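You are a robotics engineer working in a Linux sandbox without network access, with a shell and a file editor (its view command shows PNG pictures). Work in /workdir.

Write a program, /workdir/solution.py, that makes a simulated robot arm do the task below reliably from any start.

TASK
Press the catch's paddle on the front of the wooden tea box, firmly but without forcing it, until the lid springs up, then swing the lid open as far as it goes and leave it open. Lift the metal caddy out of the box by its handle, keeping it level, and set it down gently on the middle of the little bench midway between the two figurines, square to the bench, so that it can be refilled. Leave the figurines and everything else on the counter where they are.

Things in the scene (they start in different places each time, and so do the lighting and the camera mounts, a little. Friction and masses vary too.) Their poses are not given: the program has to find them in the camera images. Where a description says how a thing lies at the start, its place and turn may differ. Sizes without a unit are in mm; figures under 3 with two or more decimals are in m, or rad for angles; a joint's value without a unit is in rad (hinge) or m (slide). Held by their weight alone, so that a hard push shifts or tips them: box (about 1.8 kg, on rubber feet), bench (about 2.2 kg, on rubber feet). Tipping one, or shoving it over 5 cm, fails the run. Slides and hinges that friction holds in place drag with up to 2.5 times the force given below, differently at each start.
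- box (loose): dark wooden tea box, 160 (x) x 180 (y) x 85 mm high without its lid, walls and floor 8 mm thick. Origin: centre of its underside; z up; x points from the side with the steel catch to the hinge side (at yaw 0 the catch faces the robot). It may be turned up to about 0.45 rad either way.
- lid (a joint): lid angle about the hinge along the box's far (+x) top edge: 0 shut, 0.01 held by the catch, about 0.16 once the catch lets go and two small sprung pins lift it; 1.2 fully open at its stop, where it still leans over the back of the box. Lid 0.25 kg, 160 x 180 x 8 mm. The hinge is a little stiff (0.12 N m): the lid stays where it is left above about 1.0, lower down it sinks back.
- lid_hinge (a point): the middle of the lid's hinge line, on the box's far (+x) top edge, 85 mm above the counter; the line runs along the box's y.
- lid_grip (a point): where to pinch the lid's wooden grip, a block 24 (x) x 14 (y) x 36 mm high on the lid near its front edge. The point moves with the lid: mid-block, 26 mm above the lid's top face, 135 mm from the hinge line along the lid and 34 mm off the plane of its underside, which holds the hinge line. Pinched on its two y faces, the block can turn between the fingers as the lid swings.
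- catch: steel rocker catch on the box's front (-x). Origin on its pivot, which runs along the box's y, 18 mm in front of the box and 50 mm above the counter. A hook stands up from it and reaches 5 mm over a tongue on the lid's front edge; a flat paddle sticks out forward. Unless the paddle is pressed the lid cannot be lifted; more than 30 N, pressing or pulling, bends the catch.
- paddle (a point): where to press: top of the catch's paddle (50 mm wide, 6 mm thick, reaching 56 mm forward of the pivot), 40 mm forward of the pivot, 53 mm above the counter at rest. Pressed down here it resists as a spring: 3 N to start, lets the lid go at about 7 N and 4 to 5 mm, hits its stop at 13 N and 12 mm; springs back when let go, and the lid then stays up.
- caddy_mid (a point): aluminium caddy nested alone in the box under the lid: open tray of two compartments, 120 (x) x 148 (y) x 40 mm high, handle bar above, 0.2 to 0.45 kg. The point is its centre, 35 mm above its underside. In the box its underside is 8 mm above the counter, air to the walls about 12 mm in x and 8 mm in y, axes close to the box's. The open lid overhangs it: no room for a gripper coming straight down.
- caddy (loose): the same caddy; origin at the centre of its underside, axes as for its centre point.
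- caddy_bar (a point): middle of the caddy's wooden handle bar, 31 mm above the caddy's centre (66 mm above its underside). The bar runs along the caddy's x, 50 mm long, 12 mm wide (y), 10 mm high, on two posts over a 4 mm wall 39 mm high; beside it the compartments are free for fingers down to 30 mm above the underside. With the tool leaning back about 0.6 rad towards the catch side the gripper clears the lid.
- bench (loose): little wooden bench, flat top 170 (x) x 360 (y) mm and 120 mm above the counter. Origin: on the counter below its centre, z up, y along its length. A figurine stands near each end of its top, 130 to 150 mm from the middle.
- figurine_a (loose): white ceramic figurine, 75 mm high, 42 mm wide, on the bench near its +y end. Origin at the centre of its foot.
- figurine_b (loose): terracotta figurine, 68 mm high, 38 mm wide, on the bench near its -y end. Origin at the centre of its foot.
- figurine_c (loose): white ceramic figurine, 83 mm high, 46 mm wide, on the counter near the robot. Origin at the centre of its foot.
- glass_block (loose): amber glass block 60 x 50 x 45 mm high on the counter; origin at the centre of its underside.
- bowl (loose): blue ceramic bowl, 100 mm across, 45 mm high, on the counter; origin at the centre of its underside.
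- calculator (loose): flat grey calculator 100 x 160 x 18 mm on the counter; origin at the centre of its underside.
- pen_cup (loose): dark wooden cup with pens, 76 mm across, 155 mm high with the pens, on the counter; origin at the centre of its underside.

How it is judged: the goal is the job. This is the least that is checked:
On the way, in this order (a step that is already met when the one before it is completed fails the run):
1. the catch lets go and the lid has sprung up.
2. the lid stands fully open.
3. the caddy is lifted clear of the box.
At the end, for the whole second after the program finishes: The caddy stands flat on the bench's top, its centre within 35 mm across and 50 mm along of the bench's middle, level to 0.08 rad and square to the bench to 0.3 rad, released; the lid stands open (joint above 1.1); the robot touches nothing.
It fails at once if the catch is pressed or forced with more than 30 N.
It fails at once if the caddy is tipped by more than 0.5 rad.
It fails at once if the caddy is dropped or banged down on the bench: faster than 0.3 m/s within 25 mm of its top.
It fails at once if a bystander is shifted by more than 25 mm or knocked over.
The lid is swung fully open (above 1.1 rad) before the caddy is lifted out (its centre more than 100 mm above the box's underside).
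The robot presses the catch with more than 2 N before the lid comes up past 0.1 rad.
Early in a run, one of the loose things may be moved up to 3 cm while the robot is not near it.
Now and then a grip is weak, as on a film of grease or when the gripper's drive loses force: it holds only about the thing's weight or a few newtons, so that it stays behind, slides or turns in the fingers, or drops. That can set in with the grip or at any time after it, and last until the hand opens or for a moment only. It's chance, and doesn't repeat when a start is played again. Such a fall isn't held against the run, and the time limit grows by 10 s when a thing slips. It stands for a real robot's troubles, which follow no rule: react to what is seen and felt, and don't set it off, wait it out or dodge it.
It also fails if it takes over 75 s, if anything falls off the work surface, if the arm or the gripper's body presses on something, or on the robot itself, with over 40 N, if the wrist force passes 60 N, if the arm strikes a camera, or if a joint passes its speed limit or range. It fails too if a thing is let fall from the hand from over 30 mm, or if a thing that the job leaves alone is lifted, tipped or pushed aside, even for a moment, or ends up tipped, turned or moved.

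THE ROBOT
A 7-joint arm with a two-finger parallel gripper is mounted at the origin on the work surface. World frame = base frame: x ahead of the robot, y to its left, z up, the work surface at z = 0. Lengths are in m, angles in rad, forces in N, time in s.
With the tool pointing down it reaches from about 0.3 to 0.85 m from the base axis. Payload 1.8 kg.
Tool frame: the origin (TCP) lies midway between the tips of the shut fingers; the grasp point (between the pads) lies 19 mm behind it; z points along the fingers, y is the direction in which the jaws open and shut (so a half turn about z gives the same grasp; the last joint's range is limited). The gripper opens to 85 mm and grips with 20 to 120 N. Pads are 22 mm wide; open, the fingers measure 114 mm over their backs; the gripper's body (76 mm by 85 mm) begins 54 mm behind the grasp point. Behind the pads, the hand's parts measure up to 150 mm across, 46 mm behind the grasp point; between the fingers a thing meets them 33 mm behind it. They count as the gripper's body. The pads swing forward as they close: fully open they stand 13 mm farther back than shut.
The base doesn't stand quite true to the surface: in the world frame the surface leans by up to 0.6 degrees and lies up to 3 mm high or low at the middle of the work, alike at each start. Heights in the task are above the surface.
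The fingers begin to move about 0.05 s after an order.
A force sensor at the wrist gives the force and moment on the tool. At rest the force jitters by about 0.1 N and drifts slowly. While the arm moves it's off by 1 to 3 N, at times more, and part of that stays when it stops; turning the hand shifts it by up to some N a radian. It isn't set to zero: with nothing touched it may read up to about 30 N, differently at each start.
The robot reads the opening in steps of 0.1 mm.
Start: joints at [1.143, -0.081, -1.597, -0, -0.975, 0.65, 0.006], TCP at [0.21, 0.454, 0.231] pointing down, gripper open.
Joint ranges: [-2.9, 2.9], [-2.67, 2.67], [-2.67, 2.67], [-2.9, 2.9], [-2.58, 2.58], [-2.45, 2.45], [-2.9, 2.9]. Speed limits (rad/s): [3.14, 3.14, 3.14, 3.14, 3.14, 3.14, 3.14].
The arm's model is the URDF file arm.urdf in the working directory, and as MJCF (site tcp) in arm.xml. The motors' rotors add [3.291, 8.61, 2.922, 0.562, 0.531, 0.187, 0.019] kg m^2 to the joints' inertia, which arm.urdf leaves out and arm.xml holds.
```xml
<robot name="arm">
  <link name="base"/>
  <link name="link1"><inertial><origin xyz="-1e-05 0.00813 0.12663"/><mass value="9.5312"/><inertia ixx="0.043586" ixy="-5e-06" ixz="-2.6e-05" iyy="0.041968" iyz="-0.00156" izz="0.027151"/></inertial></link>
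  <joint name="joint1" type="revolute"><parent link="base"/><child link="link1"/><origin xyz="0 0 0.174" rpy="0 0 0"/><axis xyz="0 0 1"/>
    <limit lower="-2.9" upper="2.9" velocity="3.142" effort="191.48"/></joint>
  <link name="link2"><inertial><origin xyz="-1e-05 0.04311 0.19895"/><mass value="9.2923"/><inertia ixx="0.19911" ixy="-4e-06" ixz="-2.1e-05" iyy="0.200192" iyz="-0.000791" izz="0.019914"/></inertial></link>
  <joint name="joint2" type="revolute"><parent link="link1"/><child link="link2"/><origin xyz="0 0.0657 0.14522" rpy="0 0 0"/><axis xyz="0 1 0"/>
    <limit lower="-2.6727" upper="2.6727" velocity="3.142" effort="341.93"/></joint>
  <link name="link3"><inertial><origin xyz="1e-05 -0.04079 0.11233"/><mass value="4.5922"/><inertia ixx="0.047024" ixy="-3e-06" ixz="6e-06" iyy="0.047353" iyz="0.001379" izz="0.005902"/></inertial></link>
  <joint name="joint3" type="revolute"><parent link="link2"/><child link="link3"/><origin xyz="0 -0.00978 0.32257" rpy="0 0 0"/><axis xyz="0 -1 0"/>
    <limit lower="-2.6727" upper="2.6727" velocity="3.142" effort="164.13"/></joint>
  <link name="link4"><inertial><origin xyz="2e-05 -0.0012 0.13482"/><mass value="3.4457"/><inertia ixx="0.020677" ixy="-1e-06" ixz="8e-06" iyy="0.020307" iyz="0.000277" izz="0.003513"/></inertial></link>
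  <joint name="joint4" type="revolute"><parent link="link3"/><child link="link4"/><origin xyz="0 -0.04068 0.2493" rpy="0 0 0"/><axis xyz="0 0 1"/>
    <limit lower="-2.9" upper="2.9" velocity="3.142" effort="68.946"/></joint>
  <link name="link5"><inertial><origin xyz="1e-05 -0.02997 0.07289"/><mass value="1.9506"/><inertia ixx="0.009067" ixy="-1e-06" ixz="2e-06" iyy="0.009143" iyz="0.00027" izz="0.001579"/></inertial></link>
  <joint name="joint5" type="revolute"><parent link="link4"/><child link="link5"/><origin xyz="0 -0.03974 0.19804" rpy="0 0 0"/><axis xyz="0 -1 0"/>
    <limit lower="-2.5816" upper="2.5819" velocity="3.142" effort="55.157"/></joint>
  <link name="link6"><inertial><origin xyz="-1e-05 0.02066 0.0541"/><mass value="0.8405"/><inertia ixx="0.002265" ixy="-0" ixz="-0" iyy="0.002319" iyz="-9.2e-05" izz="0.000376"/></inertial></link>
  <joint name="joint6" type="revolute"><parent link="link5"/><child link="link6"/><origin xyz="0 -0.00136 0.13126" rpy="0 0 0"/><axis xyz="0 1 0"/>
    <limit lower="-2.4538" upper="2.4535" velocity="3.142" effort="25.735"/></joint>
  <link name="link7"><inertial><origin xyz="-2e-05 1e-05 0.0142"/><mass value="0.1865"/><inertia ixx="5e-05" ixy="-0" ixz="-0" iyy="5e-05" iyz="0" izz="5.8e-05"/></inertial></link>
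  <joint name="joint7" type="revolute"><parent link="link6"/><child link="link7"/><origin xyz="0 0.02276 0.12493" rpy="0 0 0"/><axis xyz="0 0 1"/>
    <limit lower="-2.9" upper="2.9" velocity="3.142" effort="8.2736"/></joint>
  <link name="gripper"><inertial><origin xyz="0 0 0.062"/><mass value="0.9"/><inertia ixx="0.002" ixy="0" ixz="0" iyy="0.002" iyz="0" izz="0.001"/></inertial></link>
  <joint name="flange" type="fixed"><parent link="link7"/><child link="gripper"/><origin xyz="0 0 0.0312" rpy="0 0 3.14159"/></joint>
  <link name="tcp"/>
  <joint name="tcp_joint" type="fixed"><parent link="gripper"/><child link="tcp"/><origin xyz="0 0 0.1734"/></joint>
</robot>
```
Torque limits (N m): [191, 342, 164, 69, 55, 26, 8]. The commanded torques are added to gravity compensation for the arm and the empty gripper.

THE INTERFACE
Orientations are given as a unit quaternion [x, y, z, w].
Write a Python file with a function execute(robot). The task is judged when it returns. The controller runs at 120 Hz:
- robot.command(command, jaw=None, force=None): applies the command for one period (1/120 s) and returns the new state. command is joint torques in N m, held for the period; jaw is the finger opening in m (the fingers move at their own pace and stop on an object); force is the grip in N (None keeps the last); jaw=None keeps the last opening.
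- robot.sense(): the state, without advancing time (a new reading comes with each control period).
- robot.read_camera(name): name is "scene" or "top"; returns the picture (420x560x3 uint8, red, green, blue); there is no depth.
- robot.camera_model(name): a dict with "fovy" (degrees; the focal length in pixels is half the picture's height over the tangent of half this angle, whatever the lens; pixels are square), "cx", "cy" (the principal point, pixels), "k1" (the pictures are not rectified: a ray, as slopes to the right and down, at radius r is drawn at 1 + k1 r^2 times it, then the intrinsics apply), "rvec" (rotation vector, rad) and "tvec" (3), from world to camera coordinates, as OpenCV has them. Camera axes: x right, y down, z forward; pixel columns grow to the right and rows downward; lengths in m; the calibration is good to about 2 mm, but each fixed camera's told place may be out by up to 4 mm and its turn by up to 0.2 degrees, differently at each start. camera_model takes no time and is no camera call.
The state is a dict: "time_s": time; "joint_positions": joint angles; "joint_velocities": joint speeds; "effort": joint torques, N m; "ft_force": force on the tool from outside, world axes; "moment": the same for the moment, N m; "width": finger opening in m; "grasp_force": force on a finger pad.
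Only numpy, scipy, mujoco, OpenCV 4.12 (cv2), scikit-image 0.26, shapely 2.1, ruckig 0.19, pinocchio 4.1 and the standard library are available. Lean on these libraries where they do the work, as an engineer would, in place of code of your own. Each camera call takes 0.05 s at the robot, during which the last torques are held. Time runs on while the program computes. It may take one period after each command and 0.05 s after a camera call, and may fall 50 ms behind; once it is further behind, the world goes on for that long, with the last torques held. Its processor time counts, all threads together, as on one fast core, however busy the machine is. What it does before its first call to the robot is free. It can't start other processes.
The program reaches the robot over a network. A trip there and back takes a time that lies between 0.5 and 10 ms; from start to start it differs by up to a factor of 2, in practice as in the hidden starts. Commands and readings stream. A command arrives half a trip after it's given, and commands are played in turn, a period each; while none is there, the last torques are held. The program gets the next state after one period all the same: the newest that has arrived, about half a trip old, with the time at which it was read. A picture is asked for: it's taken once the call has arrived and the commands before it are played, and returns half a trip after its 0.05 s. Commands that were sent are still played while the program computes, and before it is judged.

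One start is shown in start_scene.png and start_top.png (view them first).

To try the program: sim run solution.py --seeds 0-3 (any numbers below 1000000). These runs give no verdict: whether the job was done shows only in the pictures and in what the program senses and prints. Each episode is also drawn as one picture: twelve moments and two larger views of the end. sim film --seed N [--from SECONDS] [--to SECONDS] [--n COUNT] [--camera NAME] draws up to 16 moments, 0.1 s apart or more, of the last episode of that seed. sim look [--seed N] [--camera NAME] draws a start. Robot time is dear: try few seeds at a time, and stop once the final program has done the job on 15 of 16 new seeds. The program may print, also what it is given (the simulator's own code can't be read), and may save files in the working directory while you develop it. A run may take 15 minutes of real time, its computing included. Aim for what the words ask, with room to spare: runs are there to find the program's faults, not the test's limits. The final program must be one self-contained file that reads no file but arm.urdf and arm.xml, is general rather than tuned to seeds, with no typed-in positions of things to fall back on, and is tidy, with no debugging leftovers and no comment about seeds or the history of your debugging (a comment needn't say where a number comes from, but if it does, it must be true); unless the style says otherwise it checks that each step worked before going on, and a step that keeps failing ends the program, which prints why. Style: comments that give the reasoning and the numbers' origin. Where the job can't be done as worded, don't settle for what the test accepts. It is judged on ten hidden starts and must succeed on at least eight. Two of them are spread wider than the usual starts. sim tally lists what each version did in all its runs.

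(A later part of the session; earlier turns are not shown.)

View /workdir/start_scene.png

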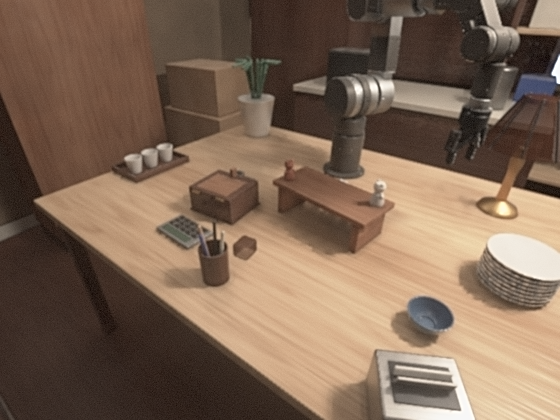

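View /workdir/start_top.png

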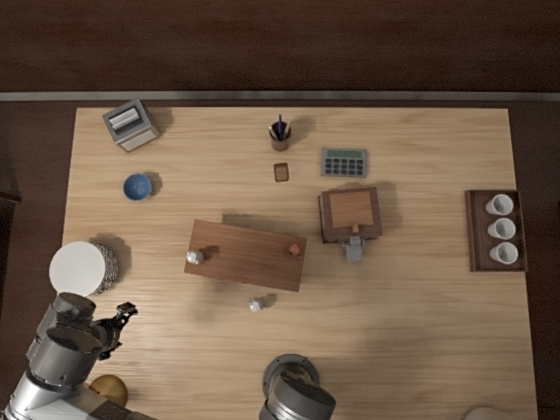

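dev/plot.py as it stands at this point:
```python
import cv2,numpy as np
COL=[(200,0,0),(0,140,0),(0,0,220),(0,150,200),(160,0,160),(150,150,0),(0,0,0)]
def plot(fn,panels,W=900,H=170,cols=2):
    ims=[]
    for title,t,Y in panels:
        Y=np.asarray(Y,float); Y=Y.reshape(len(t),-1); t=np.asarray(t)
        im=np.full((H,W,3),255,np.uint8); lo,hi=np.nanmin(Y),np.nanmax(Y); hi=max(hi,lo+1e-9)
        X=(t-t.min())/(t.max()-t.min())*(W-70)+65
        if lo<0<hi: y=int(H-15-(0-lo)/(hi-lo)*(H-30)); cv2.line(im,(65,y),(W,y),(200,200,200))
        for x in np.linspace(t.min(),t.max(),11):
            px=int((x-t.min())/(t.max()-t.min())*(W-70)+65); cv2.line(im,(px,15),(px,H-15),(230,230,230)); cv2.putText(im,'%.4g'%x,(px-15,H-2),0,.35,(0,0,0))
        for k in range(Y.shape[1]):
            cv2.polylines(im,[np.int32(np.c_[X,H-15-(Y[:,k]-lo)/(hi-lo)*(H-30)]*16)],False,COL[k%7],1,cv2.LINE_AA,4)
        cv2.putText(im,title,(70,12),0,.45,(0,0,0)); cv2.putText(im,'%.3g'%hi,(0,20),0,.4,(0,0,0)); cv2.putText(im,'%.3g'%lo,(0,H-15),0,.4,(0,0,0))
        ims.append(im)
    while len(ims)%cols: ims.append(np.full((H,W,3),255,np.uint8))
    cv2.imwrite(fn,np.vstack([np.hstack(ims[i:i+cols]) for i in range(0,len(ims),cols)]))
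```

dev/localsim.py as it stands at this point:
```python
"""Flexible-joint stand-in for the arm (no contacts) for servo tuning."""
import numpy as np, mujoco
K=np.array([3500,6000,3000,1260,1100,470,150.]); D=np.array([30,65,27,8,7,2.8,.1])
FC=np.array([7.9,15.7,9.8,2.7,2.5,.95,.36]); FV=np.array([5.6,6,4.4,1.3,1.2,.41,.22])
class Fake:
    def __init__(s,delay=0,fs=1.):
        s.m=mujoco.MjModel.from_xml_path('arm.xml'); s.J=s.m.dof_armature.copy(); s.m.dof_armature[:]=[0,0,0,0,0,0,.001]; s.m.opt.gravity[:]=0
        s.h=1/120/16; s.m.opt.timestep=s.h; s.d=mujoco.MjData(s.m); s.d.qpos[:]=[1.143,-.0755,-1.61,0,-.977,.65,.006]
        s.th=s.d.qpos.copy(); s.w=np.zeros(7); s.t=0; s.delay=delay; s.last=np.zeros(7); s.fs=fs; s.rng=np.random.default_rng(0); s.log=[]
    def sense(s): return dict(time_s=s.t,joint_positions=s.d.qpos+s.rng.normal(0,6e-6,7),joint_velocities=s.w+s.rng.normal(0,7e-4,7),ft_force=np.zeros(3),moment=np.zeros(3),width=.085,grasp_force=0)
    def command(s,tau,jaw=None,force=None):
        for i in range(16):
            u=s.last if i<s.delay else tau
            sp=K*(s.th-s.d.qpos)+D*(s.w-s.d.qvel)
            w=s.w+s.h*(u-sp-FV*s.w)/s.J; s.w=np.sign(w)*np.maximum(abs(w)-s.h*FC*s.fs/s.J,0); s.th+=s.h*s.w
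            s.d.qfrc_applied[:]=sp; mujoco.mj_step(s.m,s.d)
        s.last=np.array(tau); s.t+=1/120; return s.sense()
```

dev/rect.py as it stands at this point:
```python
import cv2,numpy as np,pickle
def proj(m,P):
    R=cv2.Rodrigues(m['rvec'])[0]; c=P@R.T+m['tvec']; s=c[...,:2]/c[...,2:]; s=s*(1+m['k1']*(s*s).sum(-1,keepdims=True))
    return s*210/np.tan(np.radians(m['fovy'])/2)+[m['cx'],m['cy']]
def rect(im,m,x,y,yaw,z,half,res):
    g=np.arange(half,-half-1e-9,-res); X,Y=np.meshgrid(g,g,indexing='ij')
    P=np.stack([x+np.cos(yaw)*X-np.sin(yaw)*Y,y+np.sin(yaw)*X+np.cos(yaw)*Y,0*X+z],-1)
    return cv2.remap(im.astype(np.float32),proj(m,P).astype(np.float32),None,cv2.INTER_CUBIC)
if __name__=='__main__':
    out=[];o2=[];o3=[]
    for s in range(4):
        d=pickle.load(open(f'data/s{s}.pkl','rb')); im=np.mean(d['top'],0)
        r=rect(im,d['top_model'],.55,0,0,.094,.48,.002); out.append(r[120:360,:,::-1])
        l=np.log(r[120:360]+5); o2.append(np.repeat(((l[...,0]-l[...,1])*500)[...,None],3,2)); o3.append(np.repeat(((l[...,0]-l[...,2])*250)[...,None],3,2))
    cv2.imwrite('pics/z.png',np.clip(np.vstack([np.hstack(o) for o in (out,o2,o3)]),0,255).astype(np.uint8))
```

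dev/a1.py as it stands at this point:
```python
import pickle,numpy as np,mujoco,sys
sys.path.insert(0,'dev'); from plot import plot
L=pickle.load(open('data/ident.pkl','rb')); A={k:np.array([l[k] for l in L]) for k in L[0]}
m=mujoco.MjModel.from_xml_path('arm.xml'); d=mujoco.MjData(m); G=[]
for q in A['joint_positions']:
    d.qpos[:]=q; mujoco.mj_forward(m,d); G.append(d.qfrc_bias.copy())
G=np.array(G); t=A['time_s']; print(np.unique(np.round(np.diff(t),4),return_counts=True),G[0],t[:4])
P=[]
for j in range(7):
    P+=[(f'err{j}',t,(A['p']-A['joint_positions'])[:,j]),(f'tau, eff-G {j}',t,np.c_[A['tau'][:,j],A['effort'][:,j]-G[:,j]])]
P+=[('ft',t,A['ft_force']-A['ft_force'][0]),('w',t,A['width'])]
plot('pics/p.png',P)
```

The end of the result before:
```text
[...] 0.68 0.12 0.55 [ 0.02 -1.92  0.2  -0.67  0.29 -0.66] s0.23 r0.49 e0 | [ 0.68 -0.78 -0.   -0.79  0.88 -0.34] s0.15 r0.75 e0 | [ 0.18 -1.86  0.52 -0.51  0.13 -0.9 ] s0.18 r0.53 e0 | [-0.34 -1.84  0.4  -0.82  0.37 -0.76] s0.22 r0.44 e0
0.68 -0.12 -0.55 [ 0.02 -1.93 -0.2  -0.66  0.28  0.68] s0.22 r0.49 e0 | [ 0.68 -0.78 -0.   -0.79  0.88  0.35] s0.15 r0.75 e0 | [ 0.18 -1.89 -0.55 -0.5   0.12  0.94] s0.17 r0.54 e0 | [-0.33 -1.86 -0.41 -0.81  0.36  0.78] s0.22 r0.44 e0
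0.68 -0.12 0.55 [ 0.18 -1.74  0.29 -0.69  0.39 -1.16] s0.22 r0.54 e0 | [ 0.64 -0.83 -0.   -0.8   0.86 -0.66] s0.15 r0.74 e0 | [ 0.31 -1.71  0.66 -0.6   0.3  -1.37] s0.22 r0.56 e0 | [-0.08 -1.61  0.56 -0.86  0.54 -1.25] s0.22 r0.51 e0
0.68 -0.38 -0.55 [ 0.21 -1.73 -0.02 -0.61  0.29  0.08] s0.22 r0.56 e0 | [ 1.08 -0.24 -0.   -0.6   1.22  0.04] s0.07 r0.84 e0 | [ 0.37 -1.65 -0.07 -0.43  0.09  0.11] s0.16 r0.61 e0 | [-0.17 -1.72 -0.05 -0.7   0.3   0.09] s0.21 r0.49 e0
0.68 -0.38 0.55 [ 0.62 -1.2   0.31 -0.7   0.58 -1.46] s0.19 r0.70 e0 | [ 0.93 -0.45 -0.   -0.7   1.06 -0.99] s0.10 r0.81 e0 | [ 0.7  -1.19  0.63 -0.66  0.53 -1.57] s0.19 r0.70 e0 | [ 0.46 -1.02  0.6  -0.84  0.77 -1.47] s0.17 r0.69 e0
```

```bash
cd /workdir; sim run dev/logged.py --seeds 0
```

```text
seed 0: ran (34.57 s, 0.36 s of it while the program computed)
  peaks (forces smoothed over 0.04 s; joint_speed as a share of its limit): {'wrist_N': 12.74, 'joint_speed': 0.79}
  printed:
      0.1 s  Fit(params=array([ 0.4392,  0.288 ,  0.001 , -0.4352,  0.0098]), support=[np.float64(0.9211706568790681), np.float64(0.8617021276595744)]) [ 0.4942 -0.1158  0.0003  0.132 ]
      3.9 s  Fit(params=array([ 0.4304,  0.2865,  0.001 , -0.4398,  0.0096]), support=[np.float64(0.8936170212765957)]) [ 0.4311  0.2867  0.001  -0.4371  0.0097]
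      6.0 s  touch True -0.0046130412021971046
      6.8 s  pressed [-2.6025 -0.6809 11.9394] 0.008162836993841724
      7.6 s  Fit(params=array([ 0.4311,  0.2866,  0.0011, -0.4367,  0.1429]), support=[np.float64(0.9468085106382979)])
     11.2 s  pinch 0.013764 -0.0016877262894746683 [-1.1777 -1.8978 -2.1923] 19.47261393070221
     15.1 s  swung True 1.2168333333333334 [2.2 4.4 5.9 5.8 5.4 5.1 5.5 5.1 5.6 5.3 5.  5.3 5.7 5.6 5.2 4.9 5.1 4.8
     4.2 4.6 4.4 4.4 4.5 4.8 4.6 4.5 4.4 4.5 4.7 4.5 4.5 4.4 4.3 4.3 4.3 4.3
     4.5 4.2 6.1] 0.013640000000000001 [-0.0002 -0.0006  0.0001]
     17.7 s  Fit(params=array([ 0.4388,  0.2865, -0.0037, -0.4365,  1.1937]), support=[np.float64(0.7122138387305622), np.float64(0.46296336553232903)])
     23.3 s  pinch 0.01116 0.0 [-0.7406  0.3623  2.8425] 58.55970025062561
     24.0 s  weight [ 0.1617 -0.4212 -3.3999] 0.011036
     29.9 s  down True [ 0.0017 -0.0008 -0.0021] 0.011036
    /workdir/data/r_65418.pkl
seed 0 drawn, picture: /workdir/pics/film_6_0.png
1 run
```

View /workdir/pics/film_6_0.png

```bash
cd /workdir; cat > dev/show.py <<'E'
import sys,pickle; sys.path.insert(0,'dev')
exec(open('solution.py').read())
from plot import plot; from localsim import Fake
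d=pickle.load(open(sys.argv[1],'rb')); L=d['L']
if len(sys.argv)>2: L=[l for l in L if float(sys.argv[2])<l['time_s']<float(sys.argv[3])]
A={k:np.array([l[k] for l in L]) for k in L[0]}; t=A['time_s']; a=Arm(Fake())
P=np.array([a.kinematics(q)[0] for q in A['joint_positions']])
plot('pics/p.png',[('err mm',t,(P-A['pose'][:,:3])*1000),('F tared',t,A['F']),('moment',t,A['moment']-A['moment'][0]),('width,jaw',t,np.c_[A['width'],A['jaw']].clip(0,.045)),('grasp force',t,A['grasp_force']),('z',t,P[:,2]),('v',t,A['joint_velocities'])],W=1800,H=180,cols=1)
print([(round(x[0],1),x[1]) for x in d['I']])
E
python dev/show.py data/r_65418.pkl
python - <<'E'
import pickle,cv2,numpy as np
d=pickle.load(open('/workdir/data/r_65418.pkl','rb')); I=d['I']
f=lambda im,x,y:cv2.resize(np.uint8(255*(im[y-60:y+60,x-60:x+60,::-1]/255)**.75),None,fx=5,fy=5,interpolation=cv2.INTER_CUBIC)
cv2.imwrite('/workdir/pics/z.png',np.vstack([np.hstack([f(I[8][2],195,250),f(I[12][2],195,250),f(I[12][2],328,230)]),np.hstack([f(I[10][2],365,210),f(I[6][2],365,210),f(I[14][2],250,170)])]))
E
```

View /workdir/pics/p.png

View /workdir/pics/z.png

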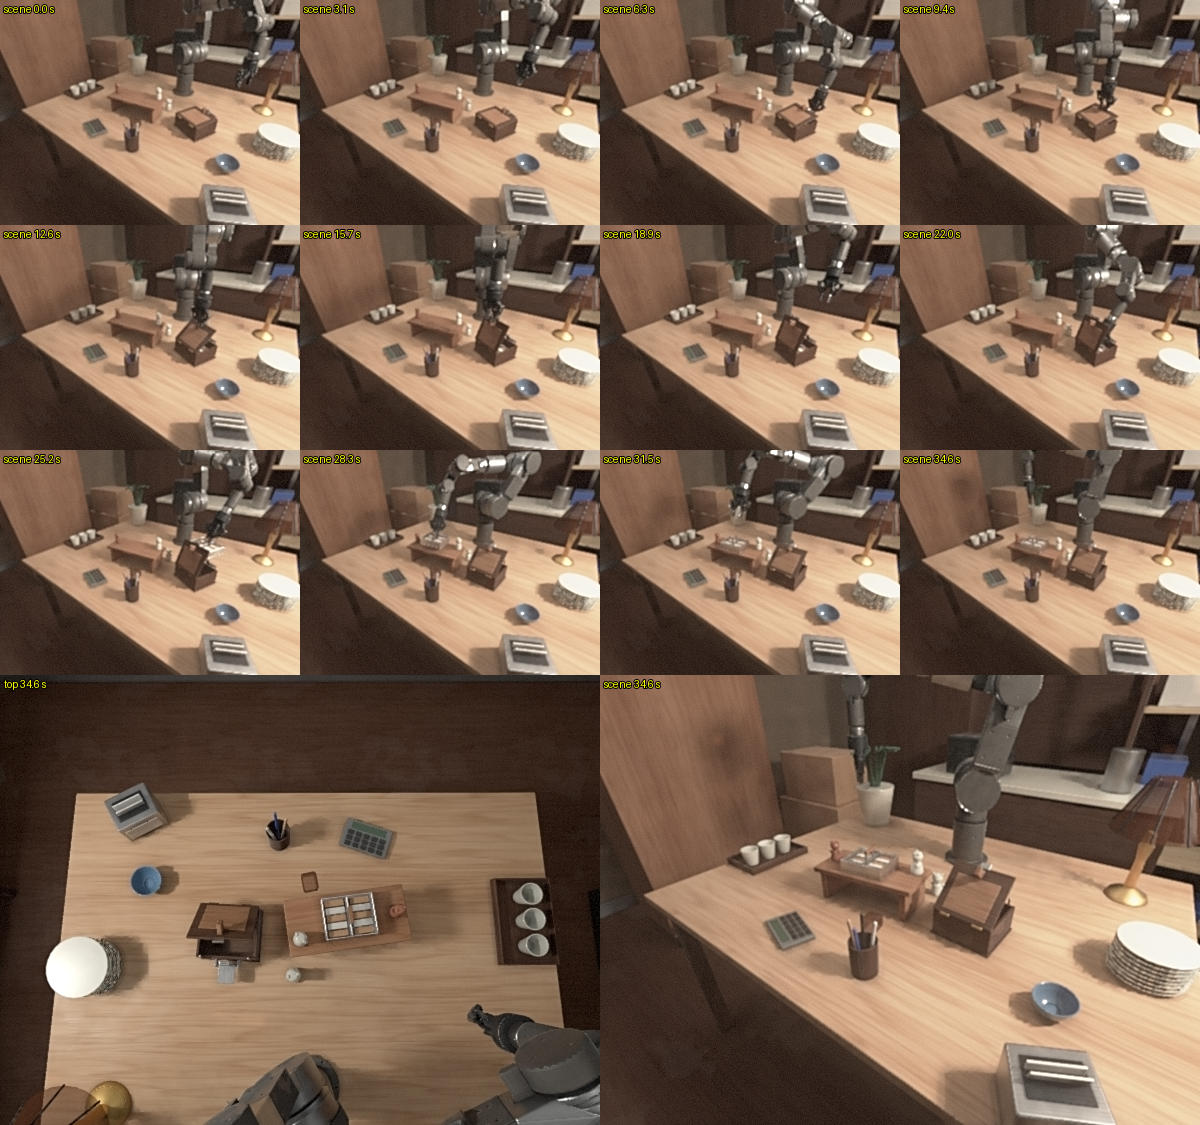

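```text
[(0.1, 'top'), (0.1, 'top'), (0.1, 'scene'), (0.1, 'scene'), (3.9, 'scene'), (3.9, 'scene'), (7.6, 'scene'), (7.6, 'scene'), (17.7, 'top'), (17.7, 'top'), (17.7, 'scene'), (17.7, 'scene'), (32.9, 'top'), (32.9, 'top'), (32.9, 'scene'), (32.9, 'scene')]
```

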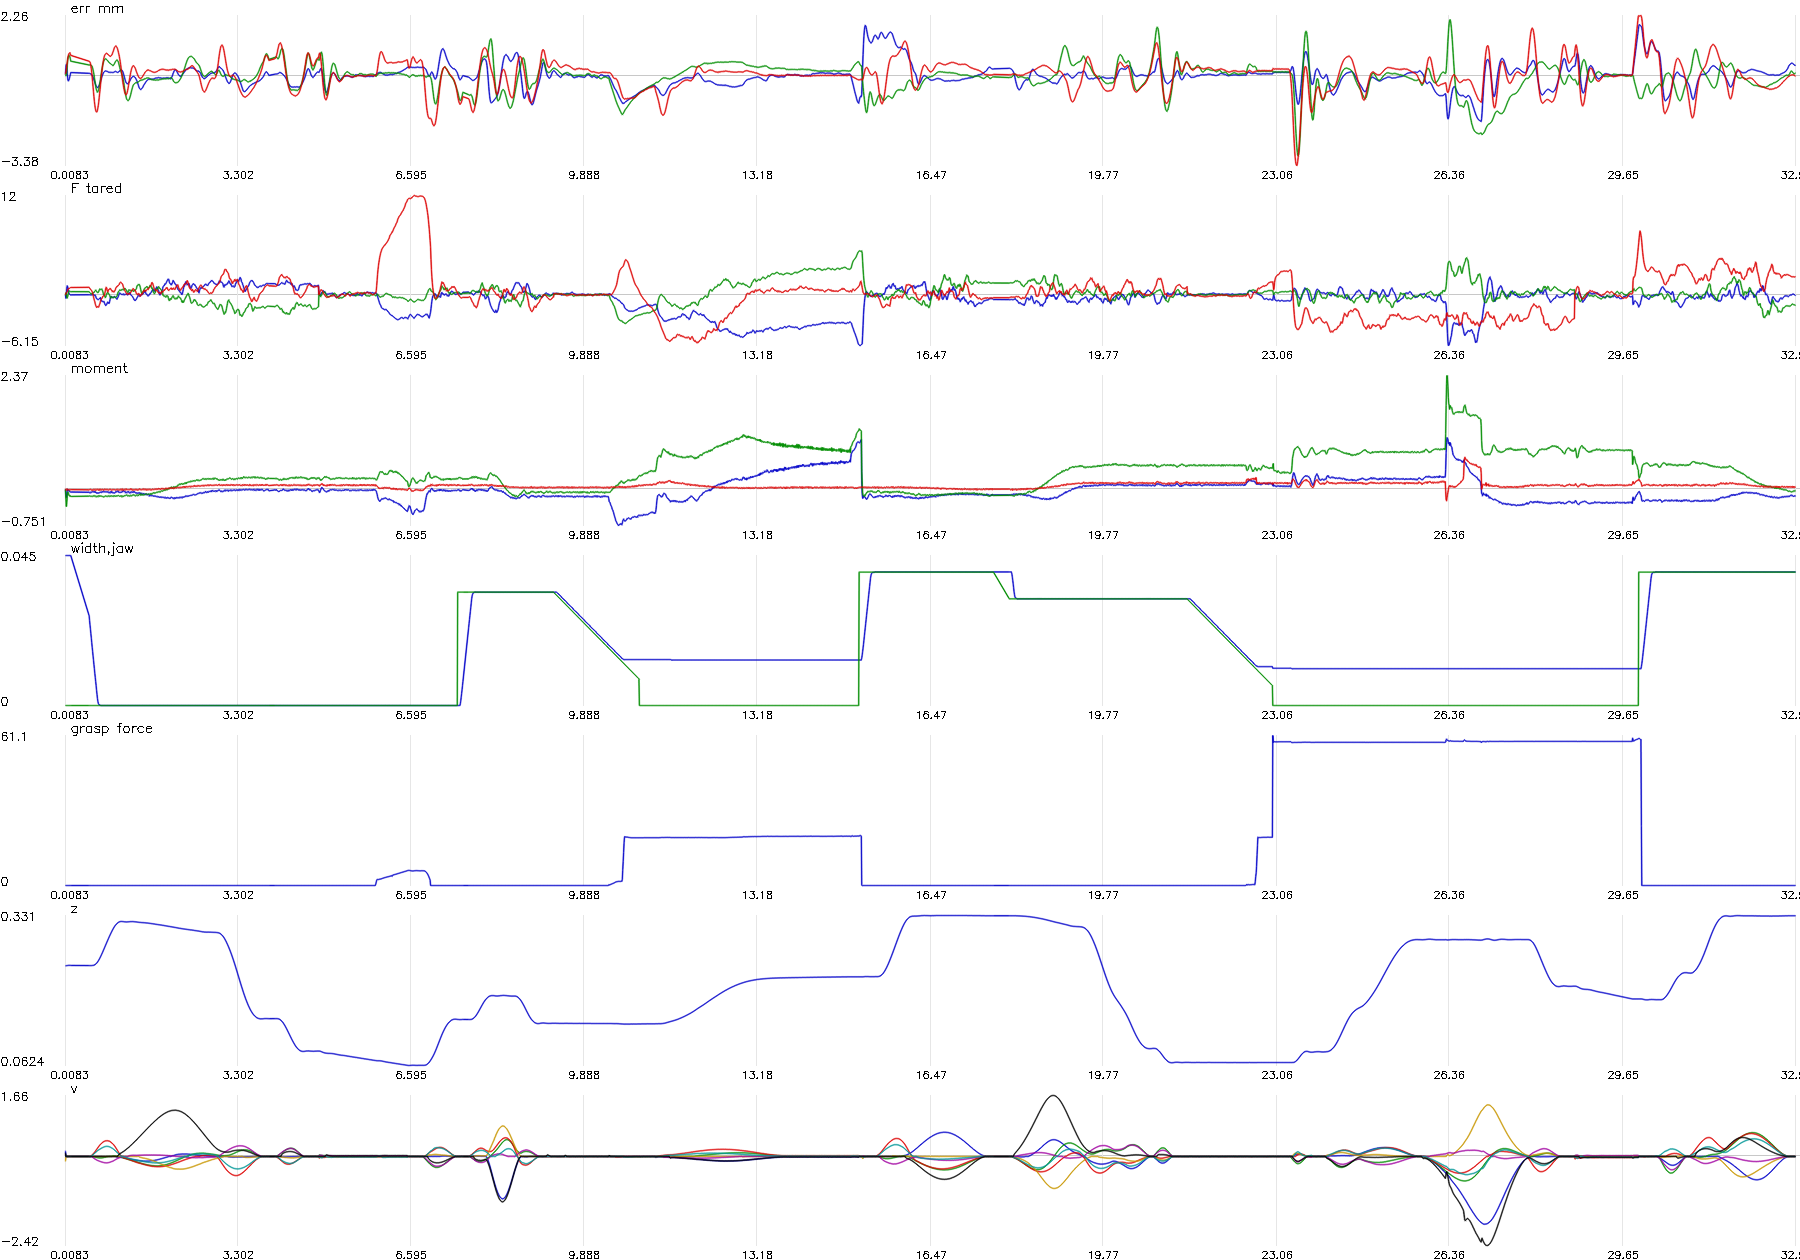

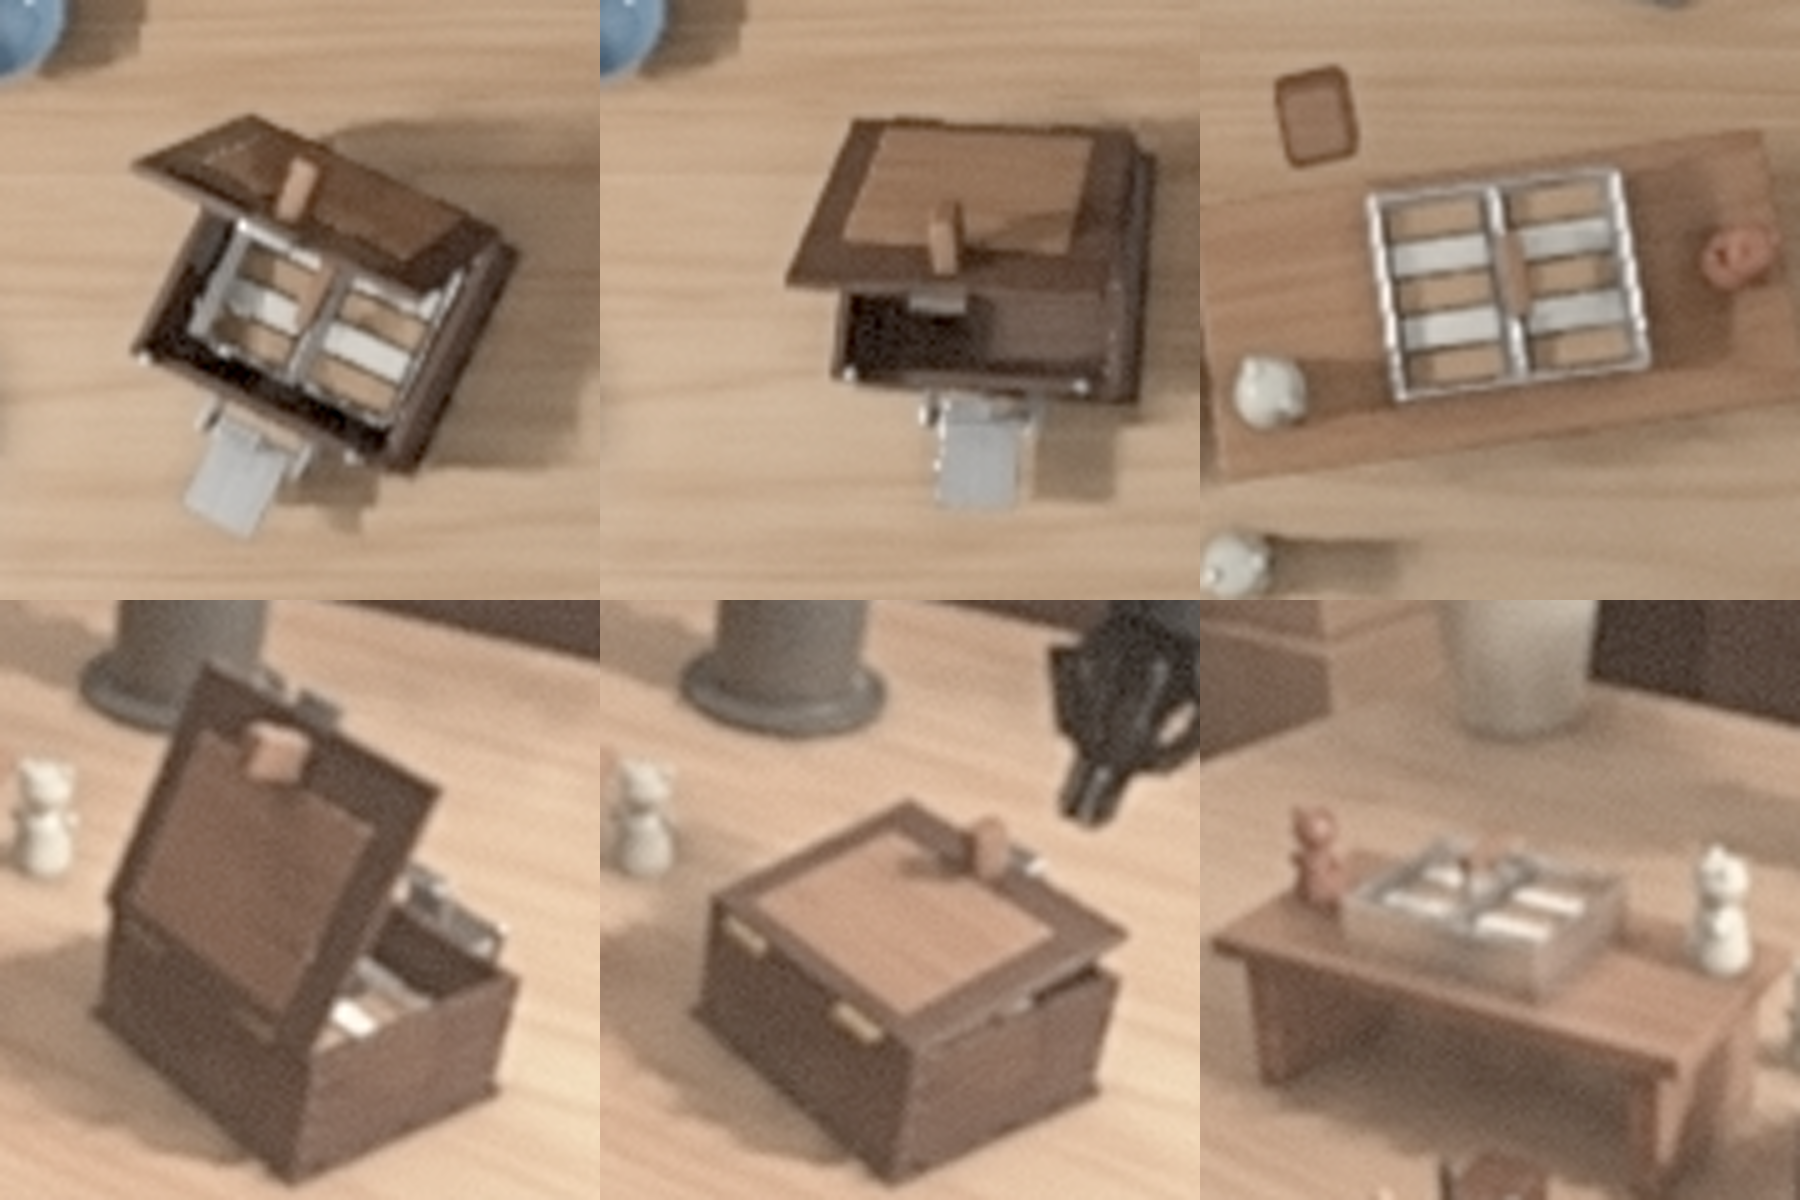

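```bash
cd /workdir; cat > dev/m2.py <<'E'
import sys,pickle; sys.path.insert(0,'dev')
exec(open('solution.py').read()); from rect import rect
d=pickle.load(open('data/r_65418.pkl','rb')); I=d['I']; m=d['M']['top']; rows=[]
im=np.mean([I[12][2],I[13][2]],0); top=View(m,[im])
RIM=rectangle((-.06,.06),(-.074,.074),.04,RED,False,True)
f=fit([top],lambda p:carried(RIM,rot_z(p[3]),p[:3]),np.array([.494,-.116,.12,.132]),[.02,.02,.001,.1]); print(f)
for im,p in((im,f.params),(np.mean([I[8][2],I[9][2]],0),[.442,.288,.008,-.435])):
    r=rect(im,m,p[0],p[1],p[3],p[2]+.04,.1,.0004); red=np.log((r[...,0]+8)/(r[...,1]+8))
    rows.append(np.hstack([r[...,::-1],np.repeat(red[...,None]*600+30,3,2)]))
    if len(rows)==1:
        g=np.arange(100,-100.1,-.4)
        print(np.c_[g,red[:,110:200].mean(1)*100,r[:,110:200].mean((1,2)),red[:,300:390].mean(1)*100,r[:,300:390].mean((1,2)),red[235:265].mean(0)*100,r[235:265].mean((0,2))][50:451:5].round().astype(int))
cv2.imwrite('pics/z.png',np.vstack(rows).clip(0,255).astype(np.uint8))
E
python dev/m2.py
```

View /workdir/pics/z.png

```text
Fit(params=array([ 0.50440754, -0.11804534,  0.12000655,  0.12302947]), support=[np.float64(1.0)])
[[ 80  23 119  22 119  13 142]
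 [ 78  23 118  22 120   8 198]
 [ 76  22 119  22 120   6 232]
 [ 74  22 120  23 118   7 179]
 [ 72  23 118  23 116  14  88]
 [ 70  23 112  24 109  21  58]
 [ 68  25 100  26  99  20  68]
 [ 66  27  89  27  92  18  89]
 [ 64  26  87  26  90  19  90]
 [ 62  23  90  23  93  20  91]
 [ 60  19  98  20 100  20  93]
 [ 58  15 112  16 111  20  96]
 [ 56  13 123  15 114  20 104]
 [ 54  13 114  16 100  19 112]
 [ 52  15  99  18  90  19 118]
 [ 50  17 100  18  98  19 120]
 [ 48  17 111  18 112  19 119]
 [ 46  18 122  18 124  20 118]
 [ 44  19 125  19 125  20 118]
 [ 42  20 123  20 123  20 117]
 [ 40  21 123  21 121  20 116]
 [ 38  21 123  20 121  20 118]
 [ 36  20 122  20 120  20 120]
 [ 34  19 117  19 113  19 121]
 [ 32  19 102  18  99  19 122]
 [ 30  18  89  16  94  19 121]
 [ 28  12 107  10 118  19 119]
 [ 26   7 147   6 152  20 116]
 [ 24   5 173   4 165  20 114]
 [ 22   3 178   3 159  19 112]
 [ 20   3 177   3 153  18 113]
 [ 18   3 176   3 150  17 110]
 [ 16   3 177   3 149  17 101]
 [ 14   3 175   4 147  18  80]
 [ 12   5 168   5 137  20  70]
 [ 10   7 144   9 112  18  82]
 [  8  12 109  15  82  17  97]
 [  6  17  92  18  81  17 106]
 [  4  18 104  18  99  19 107]
 [  2  18 121  19 112  22 105]
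 [  0  20 125  20 114  25 100]
 [ -2  21 124  21 113  26  98]
 [ -4  21 124  21 113  27  94]
 [ -6  20 125  20 113  29  85]
 [ -8  19 124  19 109  30  76]
 [-10  18 116  18 101  28  79]
 [-12  18  99  18  85  25  84]
 [-14  16  93  15  84  24  88]
 [-16  10 119   9 111  22  95]
 [-18   6 159   6 141  20 104]
 [-20   4 180   4 152  20 109]
 [-22   3 182   3 152  20 111]
 [-24   3 180   3 153  20 113]
 [-26   3 179   2 154  20 113]
 [-28   3 180   3 156  20 114]
 [-30   3 179   4 155  20 115]
 [-32   4 171   5 146  20 116]
 [-34   7 139   8 121  20 115]
 [-36  14  91  13  94  20 115]
 [-38  20  76  17  95  19 117]
 [-40  19  97  17 110  19 117]
 [-42  19 117  18 118  19 116]
 [-44  20 120  20 120  18 114]
 [-46  21 121  20 120  19 109]
 [-48  21 121  20 123  20  98]
 [-50  21 122  19 125  20  89]
 [-52  20 121  19 122  20  84]
 [-54  19 112  19 107  19  82]
 [-56  21  92  20  89  17  83]
 [-58  21  83  19  86  14  84]
 [-60  18  97  16 105  12  89]
 [-62  17 107  16 104   9  99]
 [-64  21  86  23  77   7 120]
 [-66  28  71  28  67   5 161]
 [-68  29  75  30  71   5 199]
 [-70  29  80  30  78   6 198]
 [-72  30  83  30  83  10 136]
 [-74  30  86  30  86  20  75]
 [-76  31  87  30  88  27  58]
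 [-78  31  88  30  91  30  59]
 [-80  31  89  30  94  31  63]]
```

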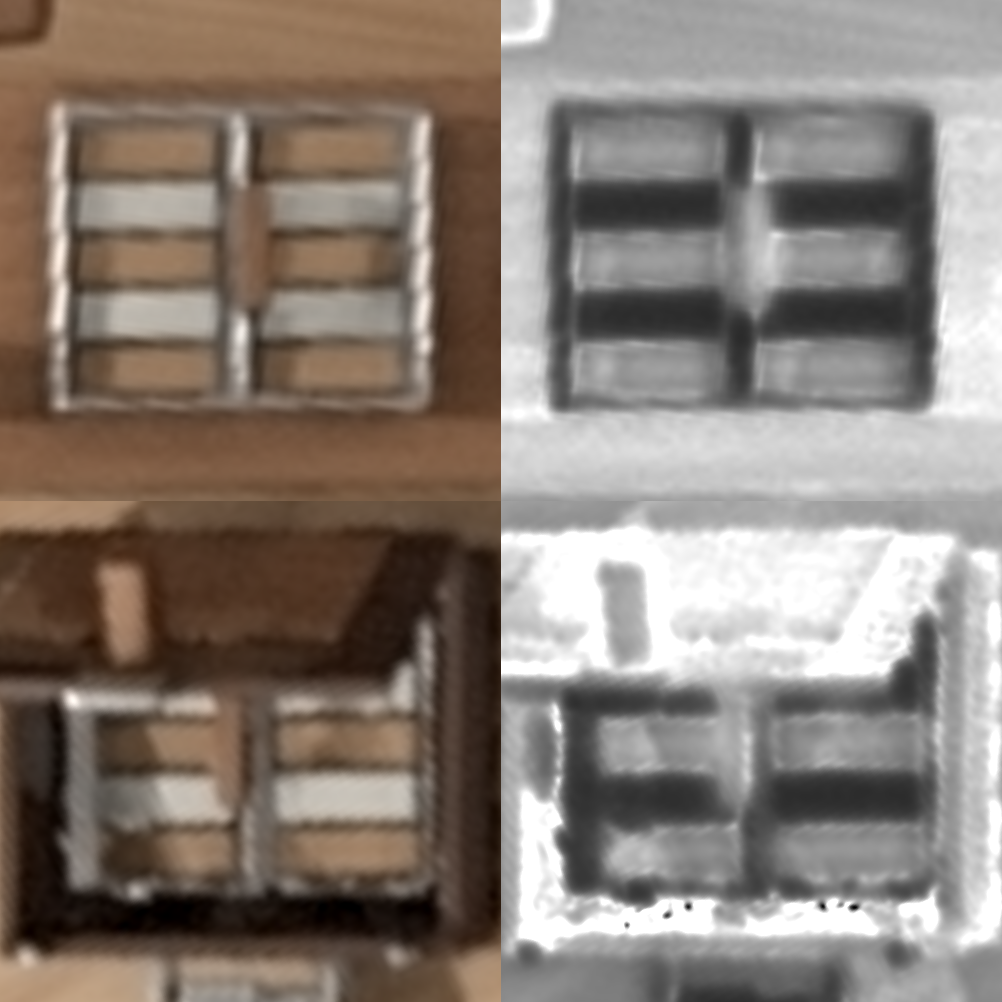

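```bash
cd /workdir; cat > dev/m3.py <<'E'
import sys,pickle; sys.path.insert(0,'dev')
exec(open('solution.py').read())
d=pickle.load(open('data/r_65418.pkl','rb')); I=d['I']; out=[]
for n,i,box,c in(('top',8,[.4423,.288,.001,-.435],(185,268)),('scene',10,[.4311,.2867,.001,-.437],(390,212))):
    im=np.mean([I[i][2],I[i+1][2]],0); v=View(d['M'][n],[im]); k=13
    r=cv2.resize(np.uint8(255*(im[c[1]-35:c[1]+35,c[0]-35:c[0]+35,::-1]/255)**.7),None,fx=k,fy=k,interpolation=cv2.INTER_CUBIC)
    for y in(-.076,0,.076):
        for z in(.085,.095,.105,.115):
            u=v.project(to_world(np.array(box),[[-.076 if y else -.09,y,z]]))[0]; cv2.circle(r,np.int32((u-c+35.5)*k),2,(0,255,0),-1)
    out.append(r)
cv2.imwrite('pics/z.png',np.hstack(out))
E
python dev/m3.py
```

View /workdir/pics/z.png

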